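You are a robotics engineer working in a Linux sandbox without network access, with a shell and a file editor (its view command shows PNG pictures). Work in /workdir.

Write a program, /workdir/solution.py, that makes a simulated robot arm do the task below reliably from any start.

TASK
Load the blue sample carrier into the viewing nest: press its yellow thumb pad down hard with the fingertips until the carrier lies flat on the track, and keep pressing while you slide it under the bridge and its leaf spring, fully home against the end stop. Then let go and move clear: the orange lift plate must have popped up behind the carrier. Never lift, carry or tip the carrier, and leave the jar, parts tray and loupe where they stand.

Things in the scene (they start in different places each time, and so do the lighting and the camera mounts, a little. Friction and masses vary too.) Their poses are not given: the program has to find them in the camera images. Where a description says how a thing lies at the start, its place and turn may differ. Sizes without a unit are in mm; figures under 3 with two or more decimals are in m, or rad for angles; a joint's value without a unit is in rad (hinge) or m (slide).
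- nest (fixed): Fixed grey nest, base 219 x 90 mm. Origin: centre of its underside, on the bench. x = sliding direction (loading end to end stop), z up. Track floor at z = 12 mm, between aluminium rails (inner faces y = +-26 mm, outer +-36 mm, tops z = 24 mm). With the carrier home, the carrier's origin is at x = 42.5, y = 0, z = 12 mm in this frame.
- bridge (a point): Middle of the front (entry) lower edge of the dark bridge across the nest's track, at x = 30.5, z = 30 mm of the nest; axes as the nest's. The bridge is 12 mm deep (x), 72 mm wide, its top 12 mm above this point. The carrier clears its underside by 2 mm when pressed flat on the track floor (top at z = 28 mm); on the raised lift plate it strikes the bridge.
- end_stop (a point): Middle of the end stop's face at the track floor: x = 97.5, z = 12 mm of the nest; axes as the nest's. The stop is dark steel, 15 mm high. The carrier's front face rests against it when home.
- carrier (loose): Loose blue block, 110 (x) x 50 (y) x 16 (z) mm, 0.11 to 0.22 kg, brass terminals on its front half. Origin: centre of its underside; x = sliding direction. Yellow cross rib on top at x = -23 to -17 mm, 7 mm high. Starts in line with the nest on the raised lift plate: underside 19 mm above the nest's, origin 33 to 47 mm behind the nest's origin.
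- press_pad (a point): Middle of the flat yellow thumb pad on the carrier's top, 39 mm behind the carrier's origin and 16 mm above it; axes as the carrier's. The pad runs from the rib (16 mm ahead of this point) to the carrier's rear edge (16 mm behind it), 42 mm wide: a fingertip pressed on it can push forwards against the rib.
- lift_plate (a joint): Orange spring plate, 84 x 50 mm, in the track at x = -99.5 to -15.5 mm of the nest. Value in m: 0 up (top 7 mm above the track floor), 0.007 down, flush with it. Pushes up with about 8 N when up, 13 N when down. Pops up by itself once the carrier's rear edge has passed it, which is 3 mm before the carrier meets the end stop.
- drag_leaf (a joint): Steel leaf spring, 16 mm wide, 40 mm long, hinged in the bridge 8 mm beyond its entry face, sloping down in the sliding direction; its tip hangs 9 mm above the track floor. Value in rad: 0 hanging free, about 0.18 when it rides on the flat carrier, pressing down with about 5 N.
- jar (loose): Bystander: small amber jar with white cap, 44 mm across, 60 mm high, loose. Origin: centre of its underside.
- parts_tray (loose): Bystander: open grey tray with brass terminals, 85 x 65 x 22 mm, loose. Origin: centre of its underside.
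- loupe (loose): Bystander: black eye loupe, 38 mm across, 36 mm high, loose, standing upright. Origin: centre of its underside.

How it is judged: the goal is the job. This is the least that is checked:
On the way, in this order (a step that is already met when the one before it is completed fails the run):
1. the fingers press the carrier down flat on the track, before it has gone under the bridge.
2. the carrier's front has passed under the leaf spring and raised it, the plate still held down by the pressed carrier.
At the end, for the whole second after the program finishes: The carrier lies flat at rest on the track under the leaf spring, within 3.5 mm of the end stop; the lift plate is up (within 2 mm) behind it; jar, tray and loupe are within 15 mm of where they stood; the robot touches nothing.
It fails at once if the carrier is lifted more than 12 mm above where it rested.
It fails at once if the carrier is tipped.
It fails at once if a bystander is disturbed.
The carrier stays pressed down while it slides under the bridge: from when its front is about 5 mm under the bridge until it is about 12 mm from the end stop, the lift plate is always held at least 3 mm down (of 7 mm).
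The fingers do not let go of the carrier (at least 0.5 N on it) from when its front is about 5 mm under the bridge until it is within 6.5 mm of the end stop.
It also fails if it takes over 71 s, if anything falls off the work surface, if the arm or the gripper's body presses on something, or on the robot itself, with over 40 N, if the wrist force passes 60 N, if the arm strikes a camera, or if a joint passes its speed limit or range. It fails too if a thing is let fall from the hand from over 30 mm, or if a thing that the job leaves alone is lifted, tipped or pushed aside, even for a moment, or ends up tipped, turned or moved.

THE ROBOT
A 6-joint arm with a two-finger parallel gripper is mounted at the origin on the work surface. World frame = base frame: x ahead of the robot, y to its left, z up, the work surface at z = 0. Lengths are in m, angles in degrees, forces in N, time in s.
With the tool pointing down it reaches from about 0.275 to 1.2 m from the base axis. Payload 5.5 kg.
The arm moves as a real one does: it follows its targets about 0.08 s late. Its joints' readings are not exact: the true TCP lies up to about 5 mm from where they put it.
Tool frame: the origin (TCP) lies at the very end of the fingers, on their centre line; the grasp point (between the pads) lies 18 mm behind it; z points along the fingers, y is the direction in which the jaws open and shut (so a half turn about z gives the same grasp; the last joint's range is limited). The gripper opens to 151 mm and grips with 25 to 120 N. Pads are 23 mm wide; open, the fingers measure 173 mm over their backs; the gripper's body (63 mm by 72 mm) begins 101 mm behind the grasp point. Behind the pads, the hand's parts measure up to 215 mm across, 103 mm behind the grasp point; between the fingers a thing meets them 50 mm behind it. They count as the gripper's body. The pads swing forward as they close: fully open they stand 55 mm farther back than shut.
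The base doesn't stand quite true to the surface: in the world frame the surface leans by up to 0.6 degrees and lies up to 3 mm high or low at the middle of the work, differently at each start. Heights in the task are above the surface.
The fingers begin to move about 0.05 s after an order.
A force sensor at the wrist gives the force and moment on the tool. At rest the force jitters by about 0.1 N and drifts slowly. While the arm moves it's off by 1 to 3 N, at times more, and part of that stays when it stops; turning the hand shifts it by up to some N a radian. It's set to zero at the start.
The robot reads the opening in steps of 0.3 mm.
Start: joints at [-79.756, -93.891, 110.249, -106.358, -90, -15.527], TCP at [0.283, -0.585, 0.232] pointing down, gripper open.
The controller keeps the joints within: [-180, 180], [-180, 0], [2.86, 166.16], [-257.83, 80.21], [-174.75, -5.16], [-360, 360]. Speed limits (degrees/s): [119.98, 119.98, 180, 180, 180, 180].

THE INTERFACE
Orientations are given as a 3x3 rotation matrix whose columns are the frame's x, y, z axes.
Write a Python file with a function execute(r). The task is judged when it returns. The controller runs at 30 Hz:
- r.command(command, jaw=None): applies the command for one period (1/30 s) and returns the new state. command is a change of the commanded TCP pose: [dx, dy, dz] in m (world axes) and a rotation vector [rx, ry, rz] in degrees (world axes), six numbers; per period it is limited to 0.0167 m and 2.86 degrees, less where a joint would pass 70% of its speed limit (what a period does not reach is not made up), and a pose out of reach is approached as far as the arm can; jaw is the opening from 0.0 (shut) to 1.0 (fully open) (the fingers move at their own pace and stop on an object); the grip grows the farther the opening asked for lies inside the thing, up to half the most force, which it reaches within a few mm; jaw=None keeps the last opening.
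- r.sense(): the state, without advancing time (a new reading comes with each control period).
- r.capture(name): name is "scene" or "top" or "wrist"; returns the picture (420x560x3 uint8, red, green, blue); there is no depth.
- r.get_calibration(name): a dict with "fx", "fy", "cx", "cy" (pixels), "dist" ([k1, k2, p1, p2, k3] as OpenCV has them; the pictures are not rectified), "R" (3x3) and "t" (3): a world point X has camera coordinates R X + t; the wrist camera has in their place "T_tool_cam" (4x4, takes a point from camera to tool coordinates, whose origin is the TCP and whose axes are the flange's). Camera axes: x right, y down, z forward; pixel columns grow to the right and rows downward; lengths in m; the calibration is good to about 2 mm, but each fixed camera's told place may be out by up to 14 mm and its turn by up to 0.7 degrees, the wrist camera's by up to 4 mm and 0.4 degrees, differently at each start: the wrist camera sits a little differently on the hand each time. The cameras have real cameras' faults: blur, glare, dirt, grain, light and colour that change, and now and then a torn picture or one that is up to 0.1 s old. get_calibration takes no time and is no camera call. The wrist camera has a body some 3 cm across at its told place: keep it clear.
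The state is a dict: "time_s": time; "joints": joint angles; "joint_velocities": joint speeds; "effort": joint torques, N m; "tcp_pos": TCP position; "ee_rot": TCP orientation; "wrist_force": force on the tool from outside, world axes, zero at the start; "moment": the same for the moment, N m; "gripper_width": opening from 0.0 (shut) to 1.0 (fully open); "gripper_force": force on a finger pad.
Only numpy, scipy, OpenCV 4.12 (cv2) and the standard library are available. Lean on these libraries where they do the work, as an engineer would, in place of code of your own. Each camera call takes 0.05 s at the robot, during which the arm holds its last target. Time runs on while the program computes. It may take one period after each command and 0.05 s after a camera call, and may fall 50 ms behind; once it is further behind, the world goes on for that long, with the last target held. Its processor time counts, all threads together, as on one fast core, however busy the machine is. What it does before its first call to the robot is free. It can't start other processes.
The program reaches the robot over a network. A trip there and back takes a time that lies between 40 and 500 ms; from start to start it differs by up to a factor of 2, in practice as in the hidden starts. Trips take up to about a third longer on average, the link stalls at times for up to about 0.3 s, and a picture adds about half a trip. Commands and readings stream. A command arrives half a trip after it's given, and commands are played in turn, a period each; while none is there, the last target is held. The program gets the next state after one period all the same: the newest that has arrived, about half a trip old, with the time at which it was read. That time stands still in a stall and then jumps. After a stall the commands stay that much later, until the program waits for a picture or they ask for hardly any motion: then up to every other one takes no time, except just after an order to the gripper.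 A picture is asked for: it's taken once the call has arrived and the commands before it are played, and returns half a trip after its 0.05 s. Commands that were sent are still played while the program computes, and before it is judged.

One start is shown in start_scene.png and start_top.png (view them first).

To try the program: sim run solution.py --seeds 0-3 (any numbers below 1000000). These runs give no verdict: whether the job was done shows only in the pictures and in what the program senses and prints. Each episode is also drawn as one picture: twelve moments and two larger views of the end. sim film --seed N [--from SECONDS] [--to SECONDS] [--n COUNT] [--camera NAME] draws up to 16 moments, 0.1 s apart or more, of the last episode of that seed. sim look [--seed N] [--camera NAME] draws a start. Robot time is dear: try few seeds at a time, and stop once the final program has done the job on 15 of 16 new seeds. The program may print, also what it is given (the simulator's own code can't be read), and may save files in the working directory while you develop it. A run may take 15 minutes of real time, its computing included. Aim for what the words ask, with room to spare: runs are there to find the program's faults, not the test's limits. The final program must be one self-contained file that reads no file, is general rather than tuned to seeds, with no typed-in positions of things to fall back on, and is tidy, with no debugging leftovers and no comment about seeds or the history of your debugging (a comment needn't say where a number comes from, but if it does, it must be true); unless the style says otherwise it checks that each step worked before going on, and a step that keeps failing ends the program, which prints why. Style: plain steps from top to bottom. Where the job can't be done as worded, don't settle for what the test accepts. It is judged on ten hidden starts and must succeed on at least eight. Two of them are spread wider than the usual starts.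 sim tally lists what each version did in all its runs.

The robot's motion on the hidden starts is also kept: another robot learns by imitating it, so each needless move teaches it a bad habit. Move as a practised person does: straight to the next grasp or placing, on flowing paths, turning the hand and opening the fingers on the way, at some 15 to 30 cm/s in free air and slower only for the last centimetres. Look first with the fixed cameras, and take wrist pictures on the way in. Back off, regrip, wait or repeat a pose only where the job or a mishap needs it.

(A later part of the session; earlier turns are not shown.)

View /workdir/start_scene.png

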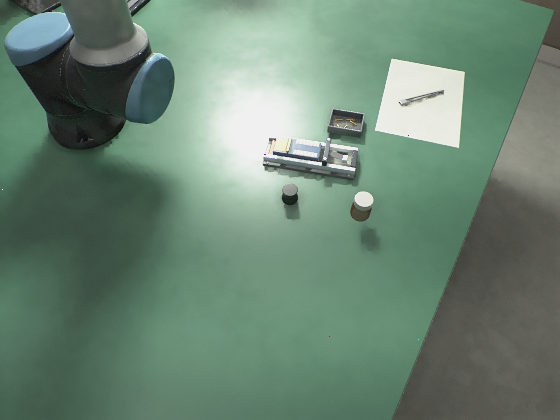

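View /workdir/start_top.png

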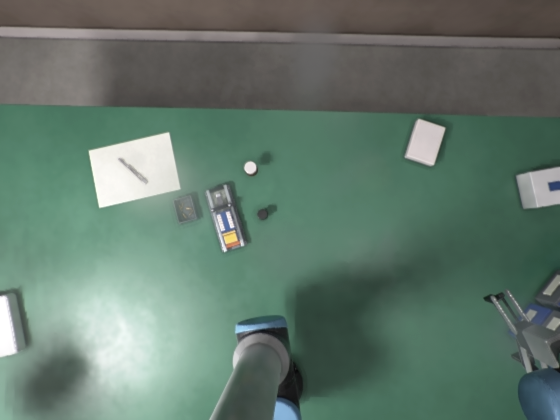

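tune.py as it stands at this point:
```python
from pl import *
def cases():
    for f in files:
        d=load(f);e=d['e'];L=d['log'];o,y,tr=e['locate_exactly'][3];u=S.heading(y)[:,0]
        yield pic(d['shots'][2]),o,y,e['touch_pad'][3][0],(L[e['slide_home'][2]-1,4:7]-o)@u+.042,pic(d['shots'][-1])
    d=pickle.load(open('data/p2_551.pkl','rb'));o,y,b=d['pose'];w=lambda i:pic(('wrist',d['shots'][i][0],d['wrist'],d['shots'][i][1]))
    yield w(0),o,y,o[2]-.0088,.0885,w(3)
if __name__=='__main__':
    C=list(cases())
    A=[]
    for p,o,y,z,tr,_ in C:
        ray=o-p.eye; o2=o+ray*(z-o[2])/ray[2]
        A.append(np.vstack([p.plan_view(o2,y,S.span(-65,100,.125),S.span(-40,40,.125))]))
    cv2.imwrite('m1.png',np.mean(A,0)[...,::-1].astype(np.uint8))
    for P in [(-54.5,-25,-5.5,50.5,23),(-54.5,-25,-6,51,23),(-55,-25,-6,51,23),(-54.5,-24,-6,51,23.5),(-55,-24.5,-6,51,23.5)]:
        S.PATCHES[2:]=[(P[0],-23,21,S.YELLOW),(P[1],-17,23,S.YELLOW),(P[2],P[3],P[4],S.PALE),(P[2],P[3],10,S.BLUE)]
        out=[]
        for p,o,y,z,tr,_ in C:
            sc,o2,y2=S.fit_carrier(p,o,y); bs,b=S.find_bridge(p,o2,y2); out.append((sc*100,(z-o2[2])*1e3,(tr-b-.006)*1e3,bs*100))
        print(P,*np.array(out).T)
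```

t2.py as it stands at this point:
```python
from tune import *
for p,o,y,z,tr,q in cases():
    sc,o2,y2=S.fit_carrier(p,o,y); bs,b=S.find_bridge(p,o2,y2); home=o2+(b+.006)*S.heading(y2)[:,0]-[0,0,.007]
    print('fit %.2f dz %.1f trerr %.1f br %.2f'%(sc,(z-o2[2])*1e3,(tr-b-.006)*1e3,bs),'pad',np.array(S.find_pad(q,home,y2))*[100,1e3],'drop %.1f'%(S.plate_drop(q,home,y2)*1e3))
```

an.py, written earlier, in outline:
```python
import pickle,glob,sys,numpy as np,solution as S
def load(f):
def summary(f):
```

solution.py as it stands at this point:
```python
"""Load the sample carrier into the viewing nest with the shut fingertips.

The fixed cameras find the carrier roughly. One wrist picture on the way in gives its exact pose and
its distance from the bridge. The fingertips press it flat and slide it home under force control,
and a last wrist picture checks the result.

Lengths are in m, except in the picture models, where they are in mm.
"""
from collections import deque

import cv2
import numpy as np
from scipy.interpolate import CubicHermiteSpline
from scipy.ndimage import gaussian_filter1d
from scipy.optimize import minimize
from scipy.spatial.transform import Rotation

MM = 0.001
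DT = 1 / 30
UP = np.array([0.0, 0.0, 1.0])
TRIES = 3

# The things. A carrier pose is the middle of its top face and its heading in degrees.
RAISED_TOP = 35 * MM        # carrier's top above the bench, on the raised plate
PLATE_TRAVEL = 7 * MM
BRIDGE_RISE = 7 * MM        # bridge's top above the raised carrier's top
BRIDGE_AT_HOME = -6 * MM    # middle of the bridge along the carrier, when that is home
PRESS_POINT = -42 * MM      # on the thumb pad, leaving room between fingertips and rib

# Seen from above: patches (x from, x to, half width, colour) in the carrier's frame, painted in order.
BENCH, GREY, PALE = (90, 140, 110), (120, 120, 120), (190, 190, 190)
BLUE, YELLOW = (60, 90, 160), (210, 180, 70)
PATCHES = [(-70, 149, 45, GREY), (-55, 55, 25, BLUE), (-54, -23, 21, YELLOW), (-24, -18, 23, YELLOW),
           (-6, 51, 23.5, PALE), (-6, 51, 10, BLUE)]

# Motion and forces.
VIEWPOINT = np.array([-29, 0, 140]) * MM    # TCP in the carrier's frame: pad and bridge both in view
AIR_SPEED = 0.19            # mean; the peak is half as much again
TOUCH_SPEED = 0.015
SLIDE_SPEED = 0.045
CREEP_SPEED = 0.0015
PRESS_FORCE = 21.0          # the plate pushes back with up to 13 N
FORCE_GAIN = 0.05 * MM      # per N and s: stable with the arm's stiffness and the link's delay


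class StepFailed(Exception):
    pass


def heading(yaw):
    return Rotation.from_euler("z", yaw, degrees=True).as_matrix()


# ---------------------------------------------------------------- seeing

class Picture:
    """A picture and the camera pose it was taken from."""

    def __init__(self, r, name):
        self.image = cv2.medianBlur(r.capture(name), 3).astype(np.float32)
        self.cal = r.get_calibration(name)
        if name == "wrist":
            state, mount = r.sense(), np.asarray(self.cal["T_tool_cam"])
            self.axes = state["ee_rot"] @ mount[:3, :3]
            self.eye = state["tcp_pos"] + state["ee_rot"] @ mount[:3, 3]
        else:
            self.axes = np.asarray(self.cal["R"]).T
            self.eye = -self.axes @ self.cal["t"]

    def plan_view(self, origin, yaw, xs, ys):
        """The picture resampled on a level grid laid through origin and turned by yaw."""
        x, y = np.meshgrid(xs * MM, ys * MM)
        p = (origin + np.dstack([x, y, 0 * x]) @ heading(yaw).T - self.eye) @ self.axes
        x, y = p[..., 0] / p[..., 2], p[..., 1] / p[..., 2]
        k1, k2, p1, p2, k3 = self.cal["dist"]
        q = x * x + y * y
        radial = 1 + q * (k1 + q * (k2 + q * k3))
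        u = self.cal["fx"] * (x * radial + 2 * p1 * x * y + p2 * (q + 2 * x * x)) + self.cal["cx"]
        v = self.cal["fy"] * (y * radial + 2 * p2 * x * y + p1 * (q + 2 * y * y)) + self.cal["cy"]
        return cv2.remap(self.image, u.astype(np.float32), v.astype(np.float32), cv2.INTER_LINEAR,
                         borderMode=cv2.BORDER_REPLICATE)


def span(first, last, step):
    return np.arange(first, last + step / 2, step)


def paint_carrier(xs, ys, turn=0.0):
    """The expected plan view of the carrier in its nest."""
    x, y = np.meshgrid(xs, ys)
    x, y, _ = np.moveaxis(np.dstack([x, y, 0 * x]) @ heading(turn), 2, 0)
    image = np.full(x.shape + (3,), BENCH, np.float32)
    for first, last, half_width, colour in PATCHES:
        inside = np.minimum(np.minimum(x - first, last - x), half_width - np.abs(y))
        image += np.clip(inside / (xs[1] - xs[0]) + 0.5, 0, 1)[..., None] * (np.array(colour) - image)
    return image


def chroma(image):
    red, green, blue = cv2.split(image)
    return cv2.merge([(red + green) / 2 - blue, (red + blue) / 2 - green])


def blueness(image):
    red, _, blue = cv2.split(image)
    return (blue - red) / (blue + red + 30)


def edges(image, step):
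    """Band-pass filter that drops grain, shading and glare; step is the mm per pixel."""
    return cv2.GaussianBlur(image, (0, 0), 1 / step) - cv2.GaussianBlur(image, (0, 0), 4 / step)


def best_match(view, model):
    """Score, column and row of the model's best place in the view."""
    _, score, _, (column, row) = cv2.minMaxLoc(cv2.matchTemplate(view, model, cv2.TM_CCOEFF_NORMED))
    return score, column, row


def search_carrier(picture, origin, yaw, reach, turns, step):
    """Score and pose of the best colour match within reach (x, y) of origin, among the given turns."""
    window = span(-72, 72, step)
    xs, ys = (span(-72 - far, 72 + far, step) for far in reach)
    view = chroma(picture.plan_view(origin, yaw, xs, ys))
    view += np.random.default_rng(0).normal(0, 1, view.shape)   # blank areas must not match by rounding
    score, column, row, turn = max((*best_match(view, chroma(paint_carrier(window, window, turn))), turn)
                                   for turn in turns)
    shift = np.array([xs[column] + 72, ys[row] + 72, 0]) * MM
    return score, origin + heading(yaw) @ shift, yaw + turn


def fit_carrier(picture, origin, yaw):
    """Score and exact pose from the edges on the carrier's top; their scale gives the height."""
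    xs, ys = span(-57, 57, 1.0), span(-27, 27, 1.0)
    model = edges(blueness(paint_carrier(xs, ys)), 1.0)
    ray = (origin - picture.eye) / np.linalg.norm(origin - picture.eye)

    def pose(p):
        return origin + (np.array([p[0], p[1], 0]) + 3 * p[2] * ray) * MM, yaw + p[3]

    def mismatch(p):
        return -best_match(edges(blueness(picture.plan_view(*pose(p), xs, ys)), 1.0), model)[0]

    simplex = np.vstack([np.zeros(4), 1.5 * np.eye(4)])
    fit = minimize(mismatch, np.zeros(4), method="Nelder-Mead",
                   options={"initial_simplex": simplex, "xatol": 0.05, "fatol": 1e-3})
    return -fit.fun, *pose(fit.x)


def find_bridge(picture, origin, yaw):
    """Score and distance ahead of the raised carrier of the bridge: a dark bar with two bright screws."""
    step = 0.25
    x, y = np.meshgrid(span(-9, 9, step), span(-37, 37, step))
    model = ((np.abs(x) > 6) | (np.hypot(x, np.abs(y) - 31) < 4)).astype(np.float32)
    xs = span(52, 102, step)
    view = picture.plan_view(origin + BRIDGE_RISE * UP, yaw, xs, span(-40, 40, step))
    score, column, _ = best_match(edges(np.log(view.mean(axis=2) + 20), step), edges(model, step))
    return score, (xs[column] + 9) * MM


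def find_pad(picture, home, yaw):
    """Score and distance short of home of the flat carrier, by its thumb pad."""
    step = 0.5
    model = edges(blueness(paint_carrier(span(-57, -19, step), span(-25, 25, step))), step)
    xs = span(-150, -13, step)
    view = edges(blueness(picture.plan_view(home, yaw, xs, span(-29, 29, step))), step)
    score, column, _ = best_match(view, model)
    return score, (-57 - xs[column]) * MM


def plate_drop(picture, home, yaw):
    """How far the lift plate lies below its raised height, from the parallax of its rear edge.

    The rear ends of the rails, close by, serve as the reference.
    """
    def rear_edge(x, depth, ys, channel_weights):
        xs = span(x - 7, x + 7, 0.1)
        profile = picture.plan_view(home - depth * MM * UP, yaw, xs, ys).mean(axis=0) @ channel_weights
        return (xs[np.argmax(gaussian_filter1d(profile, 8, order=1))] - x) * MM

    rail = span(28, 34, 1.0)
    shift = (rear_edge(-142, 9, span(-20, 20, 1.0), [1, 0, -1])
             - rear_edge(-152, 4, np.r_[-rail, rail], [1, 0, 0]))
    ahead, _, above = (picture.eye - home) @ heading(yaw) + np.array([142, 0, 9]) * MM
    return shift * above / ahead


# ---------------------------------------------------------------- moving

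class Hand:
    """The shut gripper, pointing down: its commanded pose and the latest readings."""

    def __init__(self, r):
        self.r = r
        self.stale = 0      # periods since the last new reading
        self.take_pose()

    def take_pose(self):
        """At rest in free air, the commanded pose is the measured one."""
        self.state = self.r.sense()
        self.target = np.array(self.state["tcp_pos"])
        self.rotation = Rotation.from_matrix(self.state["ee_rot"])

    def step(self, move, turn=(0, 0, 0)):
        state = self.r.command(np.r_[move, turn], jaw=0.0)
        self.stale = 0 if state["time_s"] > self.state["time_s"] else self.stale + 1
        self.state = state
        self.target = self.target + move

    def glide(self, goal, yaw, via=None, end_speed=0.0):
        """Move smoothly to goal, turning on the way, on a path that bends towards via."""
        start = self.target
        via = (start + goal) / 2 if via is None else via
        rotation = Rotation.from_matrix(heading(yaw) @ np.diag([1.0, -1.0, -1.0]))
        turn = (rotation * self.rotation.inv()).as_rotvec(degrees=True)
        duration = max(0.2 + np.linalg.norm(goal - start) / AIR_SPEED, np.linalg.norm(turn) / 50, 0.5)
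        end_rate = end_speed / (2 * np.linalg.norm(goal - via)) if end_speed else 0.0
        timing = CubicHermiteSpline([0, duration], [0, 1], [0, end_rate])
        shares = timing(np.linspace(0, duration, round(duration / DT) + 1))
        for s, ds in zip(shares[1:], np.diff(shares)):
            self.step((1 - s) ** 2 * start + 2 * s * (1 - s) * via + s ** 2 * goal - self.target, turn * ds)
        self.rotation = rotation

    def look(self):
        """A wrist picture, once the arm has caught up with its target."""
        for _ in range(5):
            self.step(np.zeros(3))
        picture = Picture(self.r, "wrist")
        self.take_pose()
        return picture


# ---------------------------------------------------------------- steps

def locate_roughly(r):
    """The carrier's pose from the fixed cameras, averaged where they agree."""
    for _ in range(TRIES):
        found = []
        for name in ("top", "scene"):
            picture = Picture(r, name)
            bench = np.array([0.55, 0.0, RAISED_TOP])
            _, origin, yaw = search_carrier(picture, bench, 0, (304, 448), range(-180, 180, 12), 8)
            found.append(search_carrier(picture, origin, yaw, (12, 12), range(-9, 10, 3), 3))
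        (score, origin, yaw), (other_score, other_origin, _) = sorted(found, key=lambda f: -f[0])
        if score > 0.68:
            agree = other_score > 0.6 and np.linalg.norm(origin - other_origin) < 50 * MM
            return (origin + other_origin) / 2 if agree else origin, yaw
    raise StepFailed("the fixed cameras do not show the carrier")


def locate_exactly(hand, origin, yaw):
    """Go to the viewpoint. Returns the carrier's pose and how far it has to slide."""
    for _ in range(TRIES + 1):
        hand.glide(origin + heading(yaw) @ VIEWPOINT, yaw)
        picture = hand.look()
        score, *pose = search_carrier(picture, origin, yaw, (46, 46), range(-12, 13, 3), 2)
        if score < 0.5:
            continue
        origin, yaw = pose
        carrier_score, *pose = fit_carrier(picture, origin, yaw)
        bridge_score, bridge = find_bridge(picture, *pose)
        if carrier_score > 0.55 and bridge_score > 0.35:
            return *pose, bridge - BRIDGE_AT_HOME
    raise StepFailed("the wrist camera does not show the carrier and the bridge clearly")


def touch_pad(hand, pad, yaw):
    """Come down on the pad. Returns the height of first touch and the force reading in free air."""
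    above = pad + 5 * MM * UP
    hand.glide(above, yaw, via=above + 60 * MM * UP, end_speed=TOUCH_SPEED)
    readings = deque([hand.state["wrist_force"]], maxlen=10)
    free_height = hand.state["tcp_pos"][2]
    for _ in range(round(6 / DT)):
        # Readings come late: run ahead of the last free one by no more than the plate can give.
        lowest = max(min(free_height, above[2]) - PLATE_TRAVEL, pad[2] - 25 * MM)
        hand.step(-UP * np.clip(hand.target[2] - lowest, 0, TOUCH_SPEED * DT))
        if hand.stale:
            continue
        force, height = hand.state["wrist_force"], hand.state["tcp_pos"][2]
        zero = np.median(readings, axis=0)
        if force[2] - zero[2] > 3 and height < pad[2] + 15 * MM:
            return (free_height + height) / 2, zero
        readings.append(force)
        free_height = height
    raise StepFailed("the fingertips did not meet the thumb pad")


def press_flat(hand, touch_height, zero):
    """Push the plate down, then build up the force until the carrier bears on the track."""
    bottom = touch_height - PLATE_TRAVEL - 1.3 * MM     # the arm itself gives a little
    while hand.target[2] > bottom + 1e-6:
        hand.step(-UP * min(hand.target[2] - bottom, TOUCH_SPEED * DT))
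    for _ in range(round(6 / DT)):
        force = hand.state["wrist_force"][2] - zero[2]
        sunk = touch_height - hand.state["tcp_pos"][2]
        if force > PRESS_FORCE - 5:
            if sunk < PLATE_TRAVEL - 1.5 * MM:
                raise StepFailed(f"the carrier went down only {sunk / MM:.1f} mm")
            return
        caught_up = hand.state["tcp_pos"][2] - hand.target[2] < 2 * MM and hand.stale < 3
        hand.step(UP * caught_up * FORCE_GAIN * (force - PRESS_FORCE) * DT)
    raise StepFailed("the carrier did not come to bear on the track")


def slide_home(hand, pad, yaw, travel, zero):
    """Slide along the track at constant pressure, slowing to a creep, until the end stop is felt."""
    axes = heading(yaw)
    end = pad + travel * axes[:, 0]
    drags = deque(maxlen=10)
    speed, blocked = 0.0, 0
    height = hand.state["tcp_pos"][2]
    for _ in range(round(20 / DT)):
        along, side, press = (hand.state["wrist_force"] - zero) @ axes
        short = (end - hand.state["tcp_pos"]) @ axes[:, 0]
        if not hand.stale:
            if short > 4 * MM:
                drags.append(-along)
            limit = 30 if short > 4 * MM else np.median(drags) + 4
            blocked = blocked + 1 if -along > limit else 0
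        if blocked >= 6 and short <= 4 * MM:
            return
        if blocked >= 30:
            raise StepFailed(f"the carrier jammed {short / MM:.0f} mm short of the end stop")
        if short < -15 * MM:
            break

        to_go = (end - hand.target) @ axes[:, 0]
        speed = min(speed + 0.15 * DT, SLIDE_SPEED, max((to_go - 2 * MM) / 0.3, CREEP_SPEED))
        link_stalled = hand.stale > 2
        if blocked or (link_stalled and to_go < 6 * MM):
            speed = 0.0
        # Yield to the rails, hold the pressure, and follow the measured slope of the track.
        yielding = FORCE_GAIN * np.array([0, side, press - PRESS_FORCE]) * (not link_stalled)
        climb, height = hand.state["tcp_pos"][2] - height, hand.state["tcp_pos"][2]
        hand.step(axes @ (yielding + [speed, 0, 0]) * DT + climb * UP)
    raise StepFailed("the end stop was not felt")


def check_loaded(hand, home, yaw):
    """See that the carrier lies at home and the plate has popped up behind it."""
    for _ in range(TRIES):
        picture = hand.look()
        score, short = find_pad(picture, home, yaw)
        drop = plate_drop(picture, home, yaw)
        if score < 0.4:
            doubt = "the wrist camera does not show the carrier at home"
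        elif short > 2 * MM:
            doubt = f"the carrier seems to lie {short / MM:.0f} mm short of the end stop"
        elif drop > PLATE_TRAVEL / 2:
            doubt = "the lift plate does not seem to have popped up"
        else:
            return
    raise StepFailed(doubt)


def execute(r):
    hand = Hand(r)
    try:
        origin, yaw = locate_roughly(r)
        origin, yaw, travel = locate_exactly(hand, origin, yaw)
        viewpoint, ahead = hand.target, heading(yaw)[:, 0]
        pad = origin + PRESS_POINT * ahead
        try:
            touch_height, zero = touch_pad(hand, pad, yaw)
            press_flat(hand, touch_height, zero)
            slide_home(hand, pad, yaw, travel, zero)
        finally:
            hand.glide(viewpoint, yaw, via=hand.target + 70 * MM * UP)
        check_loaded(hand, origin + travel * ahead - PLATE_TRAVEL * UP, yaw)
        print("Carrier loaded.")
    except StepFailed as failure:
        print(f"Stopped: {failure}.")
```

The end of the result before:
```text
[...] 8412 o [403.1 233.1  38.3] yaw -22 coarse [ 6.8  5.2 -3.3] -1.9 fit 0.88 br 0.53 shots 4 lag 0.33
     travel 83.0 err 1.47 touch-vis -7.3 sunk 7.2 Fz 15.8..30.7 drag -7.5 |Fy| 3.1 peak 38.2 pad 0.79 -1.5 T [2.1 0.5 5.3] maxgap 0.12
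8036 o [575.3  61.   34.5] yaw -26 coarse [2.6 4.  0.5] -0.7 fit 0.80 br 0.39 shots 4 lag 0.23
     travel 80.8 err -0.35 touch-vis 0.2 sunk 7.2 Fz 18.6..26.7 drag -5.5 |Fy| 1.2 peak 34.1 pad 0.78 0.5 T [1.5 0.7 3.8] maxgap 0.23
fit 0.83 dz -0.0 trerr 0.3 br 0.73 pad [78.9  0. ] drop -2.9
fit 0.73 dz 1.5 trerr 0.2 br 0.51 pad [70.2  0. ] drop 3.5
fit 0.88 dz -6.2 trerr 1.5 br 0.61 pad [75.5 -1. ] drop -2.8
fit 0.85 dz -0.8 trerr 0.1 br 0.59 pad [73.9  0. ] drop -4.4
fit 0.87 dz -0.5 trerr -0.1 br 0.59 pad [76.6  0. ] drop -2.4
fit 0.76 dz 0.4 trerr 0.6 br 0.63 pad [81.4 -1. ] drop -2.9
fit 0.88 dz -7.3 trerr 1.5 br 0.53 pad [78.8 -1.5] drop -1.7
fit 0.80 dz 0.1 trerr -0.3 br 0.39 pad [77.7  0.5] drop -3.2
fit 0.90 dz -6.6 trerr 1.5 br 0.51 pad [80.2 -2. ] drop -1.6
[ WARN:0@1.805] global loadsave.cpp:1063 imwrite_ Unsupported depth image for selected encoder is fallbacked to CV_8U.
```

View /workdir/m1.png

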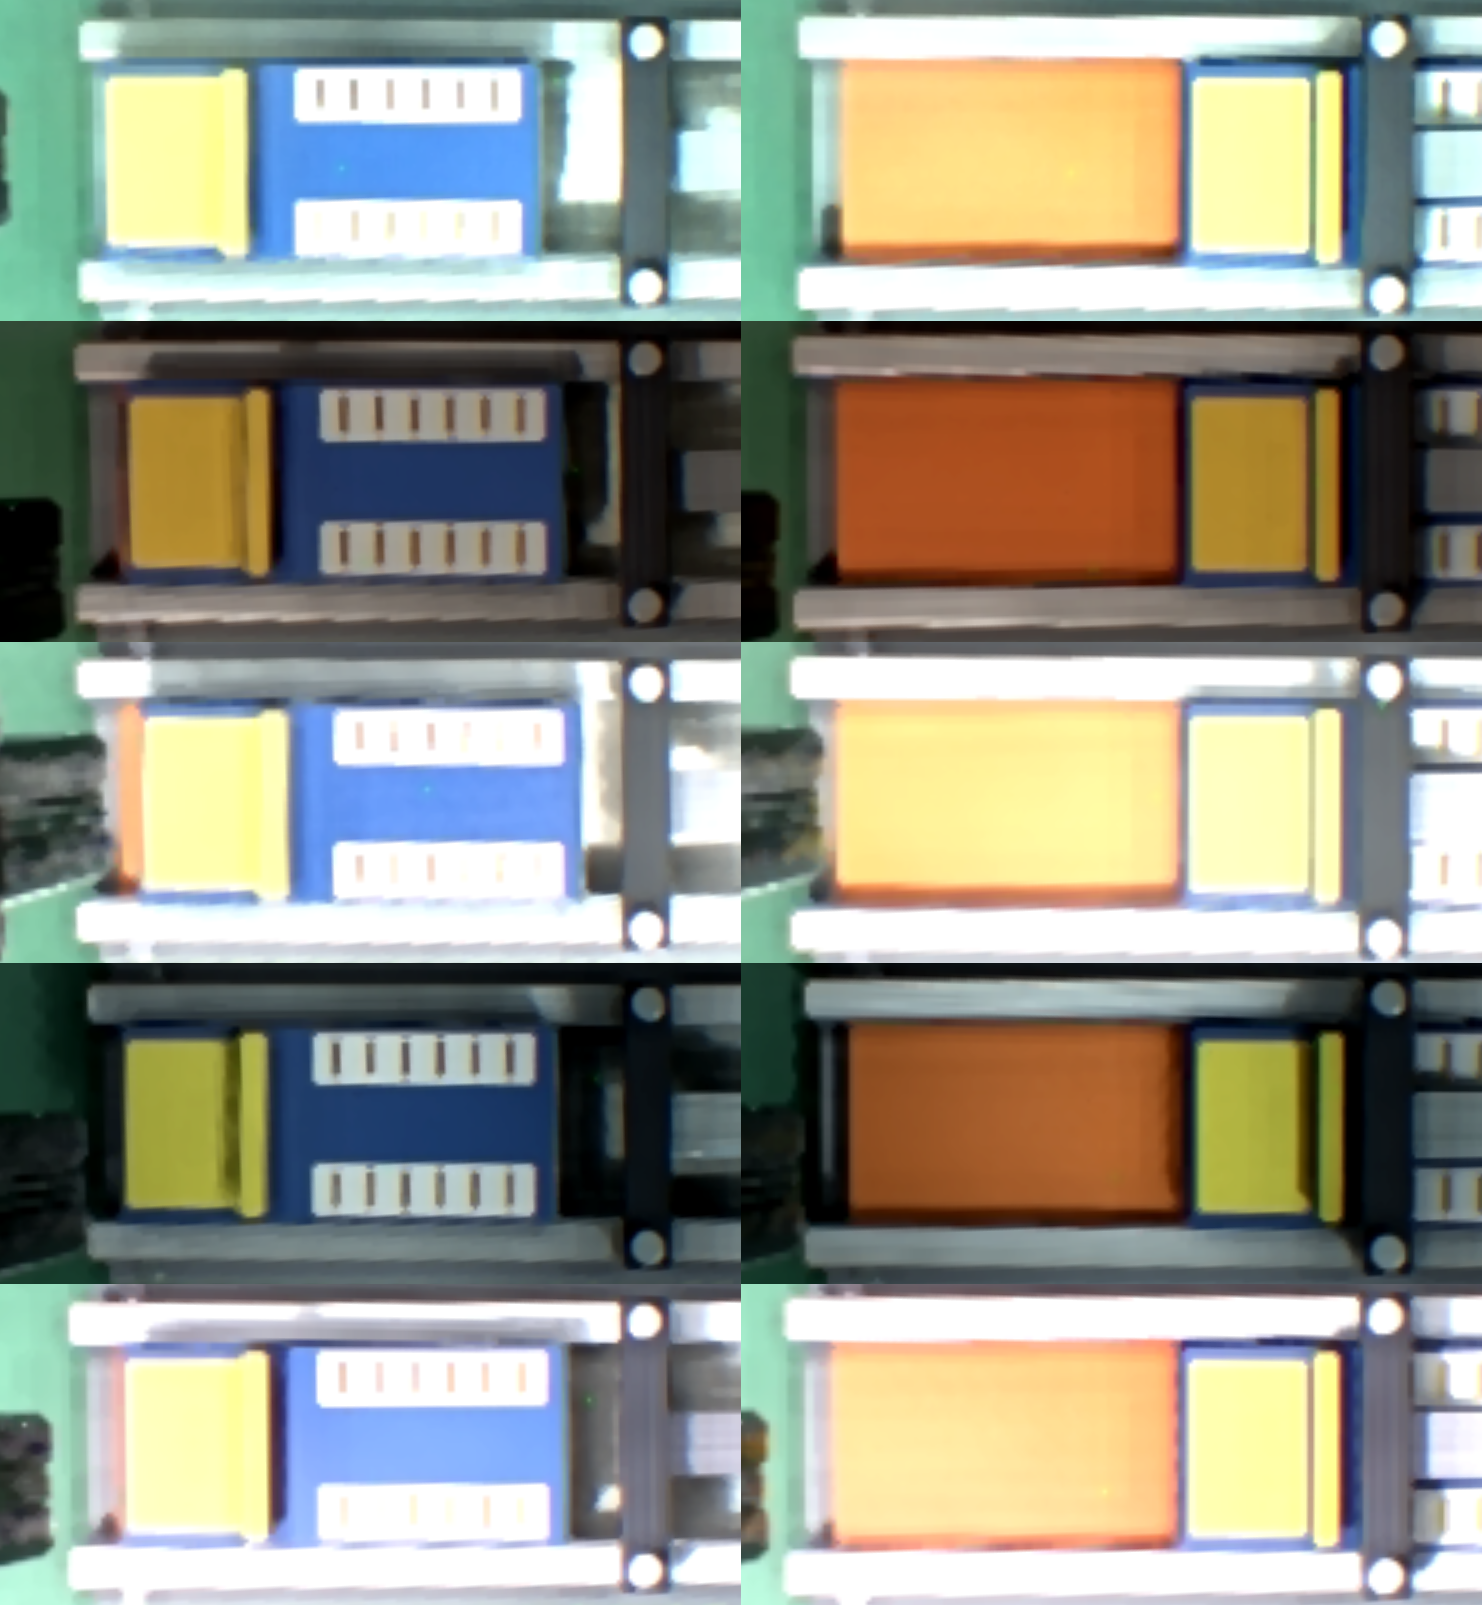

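```bash
cd /workdir; cat > t3.py <<'E'
from tune import *
C=list(cases())
b0=S.blueness
def lin(im): return im[...,2]-im[...,0]
def loc(im): 
    return (im[...,2]-im[...,0])/(cv2.GaussianBlur(im[...,2]+im[...,0],(0,0),6)+30)
for name,f in dict(norm=b0,lin=lin,loc=loc,c150=lambda im:(im[...,2]-im[...,0])/(im[...,2]+im[...,0]+200)).items():
    S.blueness=f; out=[]
    for p,o,y,z,tr,_ in C:
        sc,o2,y2=S.fit_carrier(p,o,y); bs,b=S.find_bridge(p,o2,y2); out.append((sc*100,(z-o2[2])*1e3,(tr-b-.006)*1e3,y2-y))
    print(name,*np.array(out).T,sep='\n  ')
S.blueness=b0
step=.25
x,y_=np.meshgrid(S.span(-9,9,step),S.span(-37,37,step)); ay=abs(y_)
screw=np.hypot(x,ay-31)<4
models={'old':((abs(x)>6)|screw)*1.,
 'rails':np.where(screw,1,np.where(abs(x)<6,0,np.where((ay>26)&(ay<36),.9,.35))),
 'leaf':np.where(screw,1,np.where(abs(x)<6,0,np.where((ay>26)&(ay<36)|((x>0)&(ay<8)),.9,.3)))}
for n,m in models.items():
  for pre in (lambda v:np.log(v+20),lambda v:v):
    out=[]
    for p,o,y,z,tr,_ in C:
        xs=S.span(52,102,step)
        v=p.plan_view(o+.008*S.UP,y,xs,S.span(-40,40,step)).mean(2)
        sc=cv2.matchTemplate(S.edges(pre(v),step),S.edges(m.astype(np.float32),step),cv2.TM_CCOEFF_NORMED).max(0)
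        i=sc.argmax(); out.append((sc[i]*100,100*sc[abs(np.arange(len(sc))-i)>12].max(),tr*1e3-xs[i]-15))
    print(n,*np.array(out).T,sep='\n  ')
np.set_printoptions(precision=0)
for k in (1,7,2):
  p,o,y,z,tr,q=C[k]; home=o+tr*S.heading(y)[:,0]-[0,0,.007]
  print(q.plan_view(home-.009*S.UP,y,S.span(-149,-135,1.),S.span(-20,20,1.)).mean(0).T)
  print(q.plan_view(home-.004*S.UP,y,S.span(-158,-144,1.),np.array([-32,-30,30,32.])).mean(0).T)
E
python3 t3.py
```

```text
norm
  [83.3 73.1 87.6 85.3 86.6 76.3 87.8 80.3 90.4]
  [-0.   1.5 -6.2 -0.8 -0.5  0.4 -7.3  0.1 -6.6]
  [ 0.3  0.2  1.5  0.1 -0.1  0.6  1.5 -0.3  1.5]
  [-0.1  0.1  0.   0.  -0.   0.   0.  -0.  -0. ]
lin
  [85.6 73.4 87.  84.5 90.3 75.  88.2 78.1 91.5]
  [-2.   2.6 -2.3  0.6 -2.   2.6 -5.1  0.9 -5. ]
  [ 0.3  0.2  0.7 -0.1 -0.4  0.3  1.  -0.6  1.2]
  [-0.1  0.  -0.   0.1 -0.1 -0.  -0.   0.1 -0.1]
loc
  [84.8 73.6 88.5 84.4 90.3 75.8 88.9 77.9 92. ]
  [-1.6  3.3 -3.5  0.7 -1.8  2.1 -5.3  1.2 -5.5]
  [ 0.3 -0.   1.  -0.1 -0.4  0.3  1.  -0.6  1.2]
  [-0.   0.1 -0.   0.1 -0.1  0.   0.   0.  -0.1]
c150
  [84.  73.5 88.9 84.9 89.4 75.7 89.5 79.8 91. ]
  [-0.7  2.3 -3.9 -0.3 -1.5  1.2 -5.7  0.5 -6.1]
  [ 0.3  0.2  1.2  0.1 -0.4  0.6  1.2 -0.3  1.5]
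  [-0.1  0.1  0.   0.  -0.1  0.   0.  -0.  -0.1]
old
  [70.3 49.  60.1 58.7 59.1 62.3 52.3 38.3 49.7]
  [12.6 43.5 44.2 33.4 30.  17.7 49.  35.  17.2]
  [ 0.5  0.5  1.5  0.1 -0.1  0.6  1.5 -0.3  1.8]
old
  [66.6 52.3 60.7 59.3 59.5 62.7 55.2 42.8 50.4]
  [13.  42.5 42.9 31.6 23.8 17.4 46.4 31.  20. ]
  [ 0.5  0.5  1.2  0.4 -0.1  0.6  1.2 -0.3  2. ]
rails
  [65.1 62.4 57.9 64.7 62.2 68.8 57.8 62.9 60.3]
  [26.1 40.4 40.4 38.3 40.6 30.1 39.1 47.1 34.4]
  [ 0.5  0.2  1.5  0.4 -0.1  0.6  1.5 -0.3  1.8]
rails
  [62.1 65.5 56.8 64.4 61.7 70.3 60.9 67.7 62.3]
  [26.3 41.7 38.9 37.8 38.6 31.  40.8 48.2 36.7]
  [ 0.5  0.2  1.2  0.4  0.1  0.6  1.2 -0.1  1.8]
leaf
  [61.9 62.3 62.1 63.2 55.7 68.3 61.  59.3 58.7]
  [26.  41.5 37.9 34.7 38.6 28.1 45.2 46.7 32.6]
  [ 0.5  0.2  1.2  0.1 -0.4  0.6  1.2 -0.3  1.8]
leaf
  [57.8 64.8 63.4 61.8 54.3 69.2 64.  62.9 59.7]
  [26.9 42.  37.4 34.5 37.4 29.  48.2 48.3 34.7]
  [ 0.5  0.2  1.2  0.1 -0.1  0.6  1.2 -0.3  1.8]
[[255. 255. 254. 253. 253. 254. 255. 255. 255. 255. 255. 255. 255. 255. 255.]
 [255. 255. 254. 252. 252. 254. 255. 255. 255. 255. 255. 255. 255. 255. 255.]
 [255. 255. 254. 252. 250. 247. 234. 216. 202. 196. 194. 193. 193. 193. 193.]]
[[193. 189. 186. 188. 211. 242. 255. 255. 255. 255. 255. 255. 255. 255. 255.]
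 [255. 255. 249. 246. 247. 252. 255. 255. 255. 255. 255. 255. 255. 255. 255.]
 [219. 213. 208. 208. 222. 246. 255. 255. 255. 255. 255. 255. 255. 255. 255.]]
[[221. 219. 218. 225. 242. 254. 255. 255. 255. 255. 255. 255. 255. 255. 255.]
 [225. 214. 207. 205. 208. 223. 232. 233. 233. 233. 233. 233. 233. 234. 233.]
 [232. 224. 214. 204. 194. 190. 180. 170. 166. 164. 164. 164. 164. 164. 164.]]
[[165. 163. 165. 190. 231. 255. 255. 255. 255. 255. 255. 255. 255. 255. 255.]
 [225. 218. 216. 229. 248. 255. 255. 255. 255. 255. 255. 255. 255. 255. 255.]
 [197. 191. 191. 208. 238. 255. 255. 255. 255. 255. 255. 255. 255. 255. 255.]]
[[ 11.  16.  16.  12.  12.  16.  39.  95. 144. 153. 154. 155. 155. 155. 155.]
 [ 23.  26.  26.  20.  14.  12.  20.  56.  88.  89.  88.  87.  87.  87.  87.]
 [ 23.  29.  29.  23.  15.   9.   8.  28.  51.  48.  42.  41.  40.  41.  41.]]
[[ 19.  17.  23.  22.  10.   8.  38.  91. 120. 120. 118. 117. 117. 116. 116.]
 [ 44.  43.  49.  48.  34.  32.  61. 115. 144. 144. 144. 143. 142. 142. 142.]
 [ 34.  33.  39.  38.  25.  23.  53. 109. 140. 140. 140. 140. 140. 140. 140.]]
```

```bash
cd /workdir; cat > t4.py <<'E'
from tune import *
from scipy.ndimage import gaussian_filter1d as g1
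C=list(cases())
S.blueness=lambda im: im[...,2]-im[...,0]
step=.25
x,y_=np.meshgrid(S.span(-9,9,step),S.span(-37,37,step)); ay=abs(y_)
screw=np.hypot(x,ay-31)<4
m=((abs(x)>6)|screw).astype(np.float32)
for lo in (20,24,26):
  for pre in (lambda v:np.log(v+20),lambda v:v):
    out=[]
    for p,o,y,z,tr,_ in C:
        xs=S.span(52,102,step)
        v=p.plan_view(o+.008*S.UP,y,xs,S.span(-38,38,step)).mean(2)
        V=S.edges(pre(v),step);M=S.edges(m,step);n=int((37-lo)/step)
        sc=(cv2.matchTemplate(V[:n+8],M[:n],cv2.TM_CCOEFF_NORMED).max(0)+cv2.matchTemplate(V[-n-8:],M[-n:],cv2.TM_CCOEFF_NORMED).max(0))/2
        i=sc.argmax(); out.append((sc[i]*100,100*sc[abs(np.arange(len(sc))-i)>12].max(),tr*1e3-xs[i]-15))
    print(lo,*np.array(out).T,sep='\n  ')
out=[]
for p,o,y,z,tr,q in C:
    sc,o2,y2=S.fit_carrier(p,o,y); bs,b=S.find_bridge(p,o2,y2); u=S.heading(y2)[:,0]
    def edge(home,x,dep,ys,w):
        xs=S.span(x-7,x+7,.1); pr=q.plan_view(home-dep*.001*S.UP,y2,xs,ys).mean(0)@w
        return xs[g1(pr,8,order=1).argmax()]-x
    h=o2+(b+.006)*u-[0,0,.007]; h2=o2+tr*u-[0,0,.007]; r=S.span(28,34,1.)
    e=edge(h,-142,9,S.span(-20,20,1.),[1,0,-1])
    out.append((e,edge(h2,-142,9,S.span(-20,20,1.),[1,0,-1]),e-edge(h,-152,4,np.r_[-r,r],[1,0,0]),*np.array(S.find_pad(q,h,y2))*[100,1e3]))
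print(*np.array(out).T,sep='\n')
E
python3 t4.py
```

```text
20
  [79.8 73.6 61.1 73.3 70.8 76.1 64.6 65.4 66.3]
  [26.  35.  36.7 33.2 34.6 31.  34.9 38.9 34.4]
  [ 0.8  0.2  1.5  0.6  0.1  0.6  1.5 -0.1  1.8]
20
  [77.2 75.3 60.9 72.9 68.8 76.5 65.  66.9 67.2]
  [26.3 36.1 34.9 34.2 31.6 33.1 39.6 38.5 38. ]
  [ 0.8  0.2  1.2  0.6  0.1  0.6  1.5 -0.1  1.8]
24
  [82.1 84.  61.9 79.5 77.7 83.4 79.3 80.5 78.2]
  [37.3 39.1 43.2 42.  37.6 36.8 38.3 42.4 41. ]
  [ 0.8  0.2  1.5  0.6  0.1  0.6  1.5 -0.1  1.8]
24
  [80.  85.1 61.4 78.3 75.  83.4 75.8 80.  77.7]
  [37.9 39.7 43.8 44.6 39.3 38.8 43.6 43.3 44.8]
  [ 0.8  0.2  1.2  0.6  0.4  0.6  1.5 -0.1  1.8]
26
  [80.3 84.8 64.2 79.7 78.  84.8 78.7 83.  80. ]
  [49.6 47.3 47.7 52.3 44.9 50.2 48.7 49.2 51.9]
  [ 0.8  0.2  1.5  0.6  0.4  0.6  1.5 -0.1  1.8]
26
  [78.2 86.  64.  77.8 75.9 84.4 75.6 82.5 79.1]
  [49.1 47.2 48.2 53.2 45.5 51.7 51.  49.7 53.2]
  [ 0.8  0.2  1.2  0.6  0.4  0.6  1.5 -0.1  1.8]
[-0.9 -1.6 -0.7 -1.4 -1.1 -3.2  0.6 -4.4  1.2]
[-1.2 -1.9 -1.4 -1.3 -0.7 -3.5 -0.3 -3.8 -0. ]
[-1.   1.3 -0.9 -1.4 -0.9 -1.1 -0.6 -1.1 -0.7]
[80.4 73.9 79.9 76.5 77.5 83.6 77.5 80.7 81. ]
[-0.5 -0.5 -1.   0.  -0.5 -0.5 -1.5  0.5 -2. ]
```

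```bash
cd /workdir; python3 - <<'E'
s=open('solution.py').read()
def rep(a,b):
    global s
    assert s.count(a)==1,a
    s=s.replace(a,b)
rep('''    red, _, blue = cv2.split(image)
    return (blue - red) / (blue + red + 30)
''','''    return image[..., 2] - image[..., 0]
''')
rep('''def best_match(view, model):''','''def best_match(view, model, mask=None):''')
rep('''    _, score, _, (column, row) = cv2.minMaxLoc(cv2.matchTemplate(view, model, cv2.TM_CCOEFF_NORMED))
''','''    scores = cv2.matchTemplate(view, model, cv2.TM_CCOEFF_NORMED, mask=mask)
    _, score, _, (column, row) = cv2.minMaxLoc(np.nan_to_num(scores, posinf=0))
''')
rep('''    xs = span(52, 102, step)
    view = picture.plan_view(origin + BRIDGE_RISE * UP, yaw, xs, span(-40, 40, step))
    score, column, _ = best_match(edges(np.log(view.mean(axis=2) + 20), step), edges(model, step))
''','''    ends = (np.abs(y) > 22).astype(np.uint8)    # in between, the track floor's reflections mislead
    xs = span(52, 102, step)
    view = picture.plan_view(origin + BRIDGE_RISE * UP, yaw, xs, span(-40, 40, step))
    score, column, _ = best_match(edges(np.log(view.mean(axis=2) + 20), step), edges(model, step), ends)
''')
rep("bridge_score > 0.35","bridge_score > 0.48")
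rep("rear_edge(-152,","rear_edge(-151,")
rep('''VIEWPOINT = np.array([-29, 0, 140]) * MM    # TCP in the carrier's frame: pad and bridge both in view
''','''WORK_CENTRE, WORK_REACH = np.array([0.55, 0.0]), (304, 448)     # the bench area searched; reach in mm
FIRST_VIEW = np.array([-33, 0, 140]) * MM   # TCP from the waiting carrier: pad and bridge in view
LAST_VIEW = np.array([-112, 0, 140]) * MM   # TCP from the loaded carrier: pad and plate in view
''')
rep("heading(yaw) @ VIEWPOINT","heading(yaw) @ FIRST_VIEW")
rep('''            bench = np.array([0.55, 0.0, RAISED_TOP])
            _, origin, yaw = search_carrier(picture, bench, 0, (304, 448), range(-180, 180, 12), 8)
''','''            centre = np.r_[WORK_CENTRE, RAISED_TOP]
            _, origin, yaw = search_carrier(picture, centre, 0, WORK_REACH, range(-180, 180, 12), 8)
''')
rep("return (free_height + height) / 2, zero","return free_height - TOUCH_SPEED * DT / 2, zero")
rep('''    for _ in range(round(6 / DT)):
        force = hand''','''    for _ in range(round(12 / DT)):
        force = hand''')
rep('''        hand.step(UP * caught_up * FORCE_GAIN * (force - PRESS_FORCE) * DT)''','''        hand.step(UP * caught_up * 2 * FORCE_GAIN * (force - PRESS_FORCE) * DT)''')
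i=s.index('def check_loaded')
s=s[:i]+'''def move_clear(hand, home, yaw):
    """Let go straight upwards, then draw back to where the wrist camera sees the result."""
    hand.glide(home + heading(yaw) @ LAST_VIEW, yaw, via=hand.target + 70 * MM * UP)


def check_loaded(hand, home, yaw):
    """See that the carrier lies at home and that the plate has popped up behind it."""
    for _ in range(TRIES):
        picture = hand.look()
        score, short = find_pad(picture, home, yaw)
        if score > 0.5:
            break
    else:
        raise StepFailed("the wrist camera does not show the carrier after the slide")
    if short > 2.5 * MM:
        raise StepFailed(f"the carrier lies {short / MM:.0f} mm short of the end stop")
    if plate_drop(picture, home, yaw) > PLATE_TRAVEL / 2:
        raise StepFailed("the carrier is home, but the picture does not confirm that the plate is up")


def execute(r):
    hand = Hand(r)
    try:
        origin, yaw = locate_roughly(r)
        origin, yaw, travel = locate_exactly(hand, origin, yaw)
        ahead = heading(yaw)[:, 0]
        pad = origin + PRESS_POINT * ahead
        home = origin + travel * ahead - PLATE_TRAVEL * UP
        try:
            touch_height, zero = touch_pad(hand, pad, yaw)
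            press_flat(hand, touch_height, zero)
            slide_home(hand, pad, yaw, travel, zero)
        finally:
            move_clear(hand, home, yaw)
        check_loaded(hand, home, yaw)
        print("The carrier is home and the lift plate is up.")
    except StepFailed as failure:
        print(f"Stopped: {failure}.")
'''
open('solution.py','w').write(s)
E
python3 t2.py; python3 - <<'E'
from an import *
for f in files:
    d=load(f);e=d['e'];L=d['log'];a,b=e['touch_pad'][1:3];F=L[a+25:b-2,9]
    print('max pre-touch jump %.1f'%max(F[i]-np.median(F[max(0,i-10):i]) for i in range(1,len(F))), L[b-2:b+2,9]-e['touch_pad'][3][1][2])
E
cat solution.py rec_tail.py > dev.py; sim run dev.py --seeds 6,9,19,22 | grep -v drawn; python3 an.py 4; python3 t2.py | tail -5
```

```text
fit 0.86 dz -2.0 trerr 0.5 br 0.72 pad [80.5 -0.5] drop 0.0
fit 0.73 dz 2.6 trerr -0.0 br 0.76 pad [74.1  0. ] drop 6.5
fit 0.87 dz -2.3 trerr 0.7 br 0.54 pad [79.9 -1. ] drop 0.3
fit 0.84 dz 0.6 trerr 0.1 br 0.73 pad [76.7 -0.5] drop -1.2
fit 0.90 dz -2.0 trerr 0.1 br 0.68 pad [77.6 -1. ] drop 0.3
fit 0.75 dz 2.6 trerr 0.3 br 0.78 pad [83.6 -0.5] drop -0.3
fit 0.88 dz -5.1 trerr 1.2 br 0.68 pad [77.6 -1.5] drop 1.1
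fit 0.78 dz 0.9 trerr -0.3 br 0.73 pad [80.7  0.5] drop 0.0
fit 0.92 dz -5.0 trerr 1.2 br 0.69 pad [81. -2.] drop 0.7
max pre-touch jump 0.9 [-0.3  5.8  6.   6. ]
max pre-touch jump 1.1 [0.  4.  5.7 6. ]
max pre-touch jump 1.4 [2.9 6.4 6.4 6.6]
max pre-touch jump 0.8 [0.1 5.2 5.6 6.3]
max pre-touch jump 0.8 [0.3 6.  6.5 6.4]
max pre-touch jump 0.7 [0.8 5.4 5.7 6.3]
max pre-touch jump 0.7 [-0.2  6.1  6.3  6.6]
max pre-touch jump 1.1 [-0.1  5.5  5.7  6. ]
seed 6: ran (14.13 s, 0.51 s of it while the program computed)
  peaks (forces smoothed over 0.04 s; joint_speed as a share of its limit): {'wrist_N': 34.06, 'joint_speed': 0.23}
  printed:
    The carrier is home and the lift plate is up.
seed 9: ran (14.32 s, 0.43 s of it while the program computed)
  peaks (forces smoothed over 0.04 s; joint_speed as a share of its limit): {'wrist_N': 32.24, 'joint_speed': 0.23}
  printed:
    The carrier is home and the lift plate is up.
seed 19: ran (15.65 s, 0.73 s of it while the program computed)
  peaks (forces smoothed over 0.04 s; joint_speed as a share of its limit): {'wrist_N': 34.1, 'joint_speed': 0.35}
  printed:
    The carrier is home and the lift plate is up.
seed 22: ran (14.82 s, 0.53 s of it while the program computed)
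  peaks (forces smoothed over 0.04 s; joint_speed as a share of its limit): {'wrist_N': 34.26, 'joint_speed': 0.2}
  printed:
    The carrier is home and the lift plate is up.
4 run
2870 o [422.1 192.9  34.3] yaw -30 coarse [-6.8  9.4  0.7] 0.4 fit 0.86 br 0.74 shots 4 lag 0.33
     travel 84.5 err 0.35 touch-vis -1.8 sunk 7.2 Fz 19.2..27.3 drag -6.0 |Fy| 2.4 peak 34.4 pad 0.76 -1.0 T [1.6 0.5 4.5] maxgap 0.17
4095 o [551.1 -81.3  38.9] yaw -8 coarse [ 4.3  4.6 -3.9] -0.7 fit 0.81 br 0.62 shots 4 lag 0.43
     travel 75.3 err 0.40 touch-vis -3.2 sunk 7.5 Fz 16.4..26.1 drag -6.8 |Fy| 1.0 peak 34.3 pad 0.77 -0.5 T [1.7 0.5 4.3] maxgap 0.06
4847 o [579.3 -76.   34.8] yaw 19 coarse [8.9 7.4 0.2] 1.6 fit 0.86 br 0.63 shots 4 lag 0.23
     travel 78.8 err 0.65 touch-vis -2.5 sunk 7.3 Fz 16.4..24.1 drag -7.4 |Fy| 2.8 peak 32.5 pad 0.81 -0.5 T [1.7 0.5 4.7] maxgap 0.05
9870 o [ 435.9 -190.1   33.2] yaw 11 coarse [-3.   2.4  1.8] -1.9 fit 0.86 br 0.72 shots 4 lag 0.30
     travel 82.2 err 0.57 touch-vis -0.5 sunk 7.7 Fz 15.3..27.0 drag -6.5 |Fy| 6.6 peak 34.4 pad 0.77 -1.5 T [1.9 1.  4.8] maxgap 0.28
fit 0.86 dz -1.9 trerr 0.4 br 0.74 pad [75.9 -1. ] drop 1.5
fit 0.81 dz -3.1 trerr 0.4 br 0.62 pad [77.  -0.5] drop 1.2
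fit 0.86 dz -2.5 trerr 0.6 br 0.63 pad [81.5 -0.5] drop 0.0
fit 0.86 dz -0.5 trerr 0.6 br 0.72 pad [77.3 -1.5] drop 0.9
fit 0.92 dz -5.0 trerr 1.2 br 0.69 pad [81. -2.] drop 0.7
```

```bash
cd /workdir; cat > t5.py <<'E'
from tune import *
import copy
cv2.setNumThreads(1)
rng=np.random.default_rng(1)
C=list(cases())
def cut(im):
    im=im.copy(); im[:75]=im[75]; return im
def tear(im):
    im=im.copy(); k=rng.integers(60,200); im[k:]=np.roll(im[k:],8,1); return im
yy,xx=np.mgrid[:420,:560]
def smudge(im):
    w=.7*np.exp(-((xx-rng.uniform(220,320))**2+(yy-rng.uniform(40,180))**2)/2/25**2)[...,None]; return im*(1-w)+w*60
P={'none':lambda im:im,'blur':lambda im:cv2.GaussianBlur(im,(0,0),1.8),'dark':lambda im:np.clip(im*.4+rng.normal(0,3,im.shape),0,255),'bright':lambda im:np.clip(im*1.25+15,0,255),'cut':cut,'tear':tear,'smudge':smudge}
np.set_printoptions(precision=1)
for n,f in P.items():
    out=[]
    for p,o,y,z,tr,q in C:
        p=copy.copy(p); p.image=f(p.image).astype(np.float32)
        o0=np.r_[o[:2]+rng.uniform(-.025,.025,2),.035]
        s0,o1,y1=S.search_carrier(p,o0,y+rng.uniform(-8,8),(46,46),range(-12,13,3),2)
        sc,o2,y2=S.fit_carrier(p,o1,y1); bs,b=S.find_bridge(p,o2,y2)
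        out.append((s0*100,sc*100,bs*100,(tr-b-.006)*1e3,np.linalg.norm((o2-o)[:2])*1e3,y2-y))
    print(n,*[k+' '+' '.join('%5.1f'%v for v in r) for k,r in zip(['srch','fit ','brdg','trer','pos ','yaw '],np.array(out).T)],sep='\n  ')
E
python3 t5.py
```

```text
none
  srch  93.1  68.5  91.3  87.4  95.3  87.9  92.3  89.7  91.8  88.8  91.0  92.1  92.6
  fit   85.6  73.4  87.0  84.5  90.3  75.0  88.2  78.1  85.8  81.0  85.7  86.4  91.5
  brdg  72.7  76.7  53.9  73.2  67.8  78.2  68.5  72.8  73.8  61.9  62.9  72.3  69.0
  trer   0.5  -0.0   1.0   0.1   0.1   0.3   1.0  -0.3   0.4   0.4   0.6   0.6   1.2
  pos    0.2   0.3   0.5   0.4   0.1   0.5   0.5   0.2   0.0   0.0   0.0   0.0   0.6
  yaw   -0.1   0.0  -0.0   0.1  -0.1  -0.0  -0.1  -0.0   0.0   0.0   0.0   0.0  -0.1
blur
  srch  92.2  70.5  91.9  87.8  93.8  89.0  91.0  89.6  93.0  88.6  89.9  91.7  91.6
  fit   80.0  70.0  80.9  78.7  83.8  70.2  82.5  74.6  81.1  73.9  81.6  80.9  84.0
  brdg  67.7  74.6  48.7  68.4  61.2  73.2  61.2  66.8  71.6  52.4  58.0  67.2  66.1
  trer   0.8  -0.8   1.2  -0.1   0.1   0.1   1.5  -0.8   0.4   0.7   0.4   0.8   1.5
  pos    0.0   0.9   0.5   0.6   0.1   0.7   0.4   0.5   0.1   0.4   0.3   0.3   0.6
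  yaw   -0.1   0.2   0.1   0.1  -0.1   0.0   0.1   0.0   0.0   0.1   0.0   0.0  -0.1
dark
  srch  91.8  66.9  89.4  86.1  91.5  86.7  89.4  88.7  89.7  86.3  84.4  88.8  90.3
  fit   84.9  72.5  85.9  84.2  89.7  74.0  87.2  77.4  85.4  80.2  84.2  85.7  91.2
  brdg  72.1  77.0  54.5  72.9  66.6  78.2  67.6  72.9  75.1  61.3  62.5  72.6  68.4
  trer   0.5  -0.0   0.7   0.1   0.1   0.3   1.0  -0.3   0.6   0.4   0.6   0.6   1.2
  pos    0.2   0.2   0.6   0.3   0.2   0.5   0.4   0.2   0.1   0.1   0.0   0.0   0.7
  yaw   -0.1  -0.0  -0.0   0.1  -0.1  -0.1  -0.1  -0.0  -0.0   0.1   0.0  -0.1  -0.1
bright
  srch  85.9  26.5  91.7  67.3  93.6  70.2  92.4  58.0  93.9  89.4  32.5  92.7  90.7
  fit   75.2  54.4  87.0  79.1  90.3  69.1  89.5  68.9  88.9  74.7  63.3  88.7  87.4
  brdg  79.8  63.5  53.8  72.7  67.7  79.1  68.1  70.8  74.4  63.8  54.9  72.7  69.5
  trer   0.0   1.5   0.7   0.4   0.1   0.1   1.0  -0.3   0.4   0.2   2.6   0.3   1.2
  pos    0.6   1.2   0.6   0.1   0.2   0.7   0.4   0.4   0.1   0.1   1.8   0.1   0.6
  yaw   -0.0   0.4   0.0  -0.2  -0.1  -0.1  -0.0   0.1   0.0   0.1  -0.1  -0.0   0.0
cut
  srch  92.9  68.5  92.9  87.2  93.9  89.2  92.5  90.8  90.0  89.5  90.4  92.3  92.8
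  fit   85.6  73.4  87.0  84.5  90.3  75.0  88.2  78.1  84.6  81.0  85.7  86.1  91.5
  brdg  27.9  19.5  33.4  25.9  28.3  56.2  20.4  27.1  32.0  24.2  32.7  28.1  25.1
  trer  13.5  11.0  18.0  20.4  13.6   0.6  14.0  13.4  17.9   2.7  12.4  15.8  16.7
  pos    0.1   0.2   0.6   0.4   0.2   0.5   0.4   0.2   1.1   0.0   0.0   0.2   0.6
  yaw   -0.1   0.0   0.0   0.1  -0.1  -0.0  -0.0  -0.0   0.0   0.0  -0.1   0.0  -0.1
tear
  srch  89.5  68.8  89.5  81.1  91.4  86.7  91.7  85.2  90.3  85.6  89.9  91.4  89.6
  fit   62.9  73.4  75.8  53.2  72.5  68.1  88.3  70.0  75.4  68.6  83.9  82.8  77.8
  brdg  35.1  24.4  27.6  33.1  33.6  28.8  25.3  73.0  26.3  62.9  28.0  26.1  26.0
  trer  -2.0  -0.5   0.7   3.4  -2.4   9.3  10.2  -0.3   9.6   0.2  -9.1   0.6  10.7
  pos    4.0   7.5   7.6   2.7   4.5   7.3   7.2   0.3   7.4   0.2   7.5   7.4   7.1
  yaw    5.0   0.4   0.5   5.2   4.4   0.6   0.4  -0.1   0.5  -0.1   0.5   0.6   0.4
smudge
  srch  91.5  69.1  91.9  83.8  93.8  86.6  92.5  86.8  92.5  87.8  87.0  90.1  91.9
  fit   87.4  73.3  86.5  82.0  89.9  76.2  87.9  74.1  85.9  80.6  87.3  87.0  90.9
  brdg  71.4  76.2  53.6  73.3  64.1  77.9  64.3  72.8  68.9  62.1  62.7  71.3  69.2
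  trer   0.8  -0.0   0.7   0.1   0.4   0.6   1.5  -0.3   0.4   0.4   0.6   0.6   1.2
  pos    0.1   0.2   0.6   0.5   0.2   0.4   0.2   0.2   0.0   0.1   0.1   0.2   0.7
  yaw   -0.0  -0.0  -0.0  -0.0  -0.1  -0.0  -0.0   0.0  -0.0  -0.0  -0.0   0.1  -0.1
```

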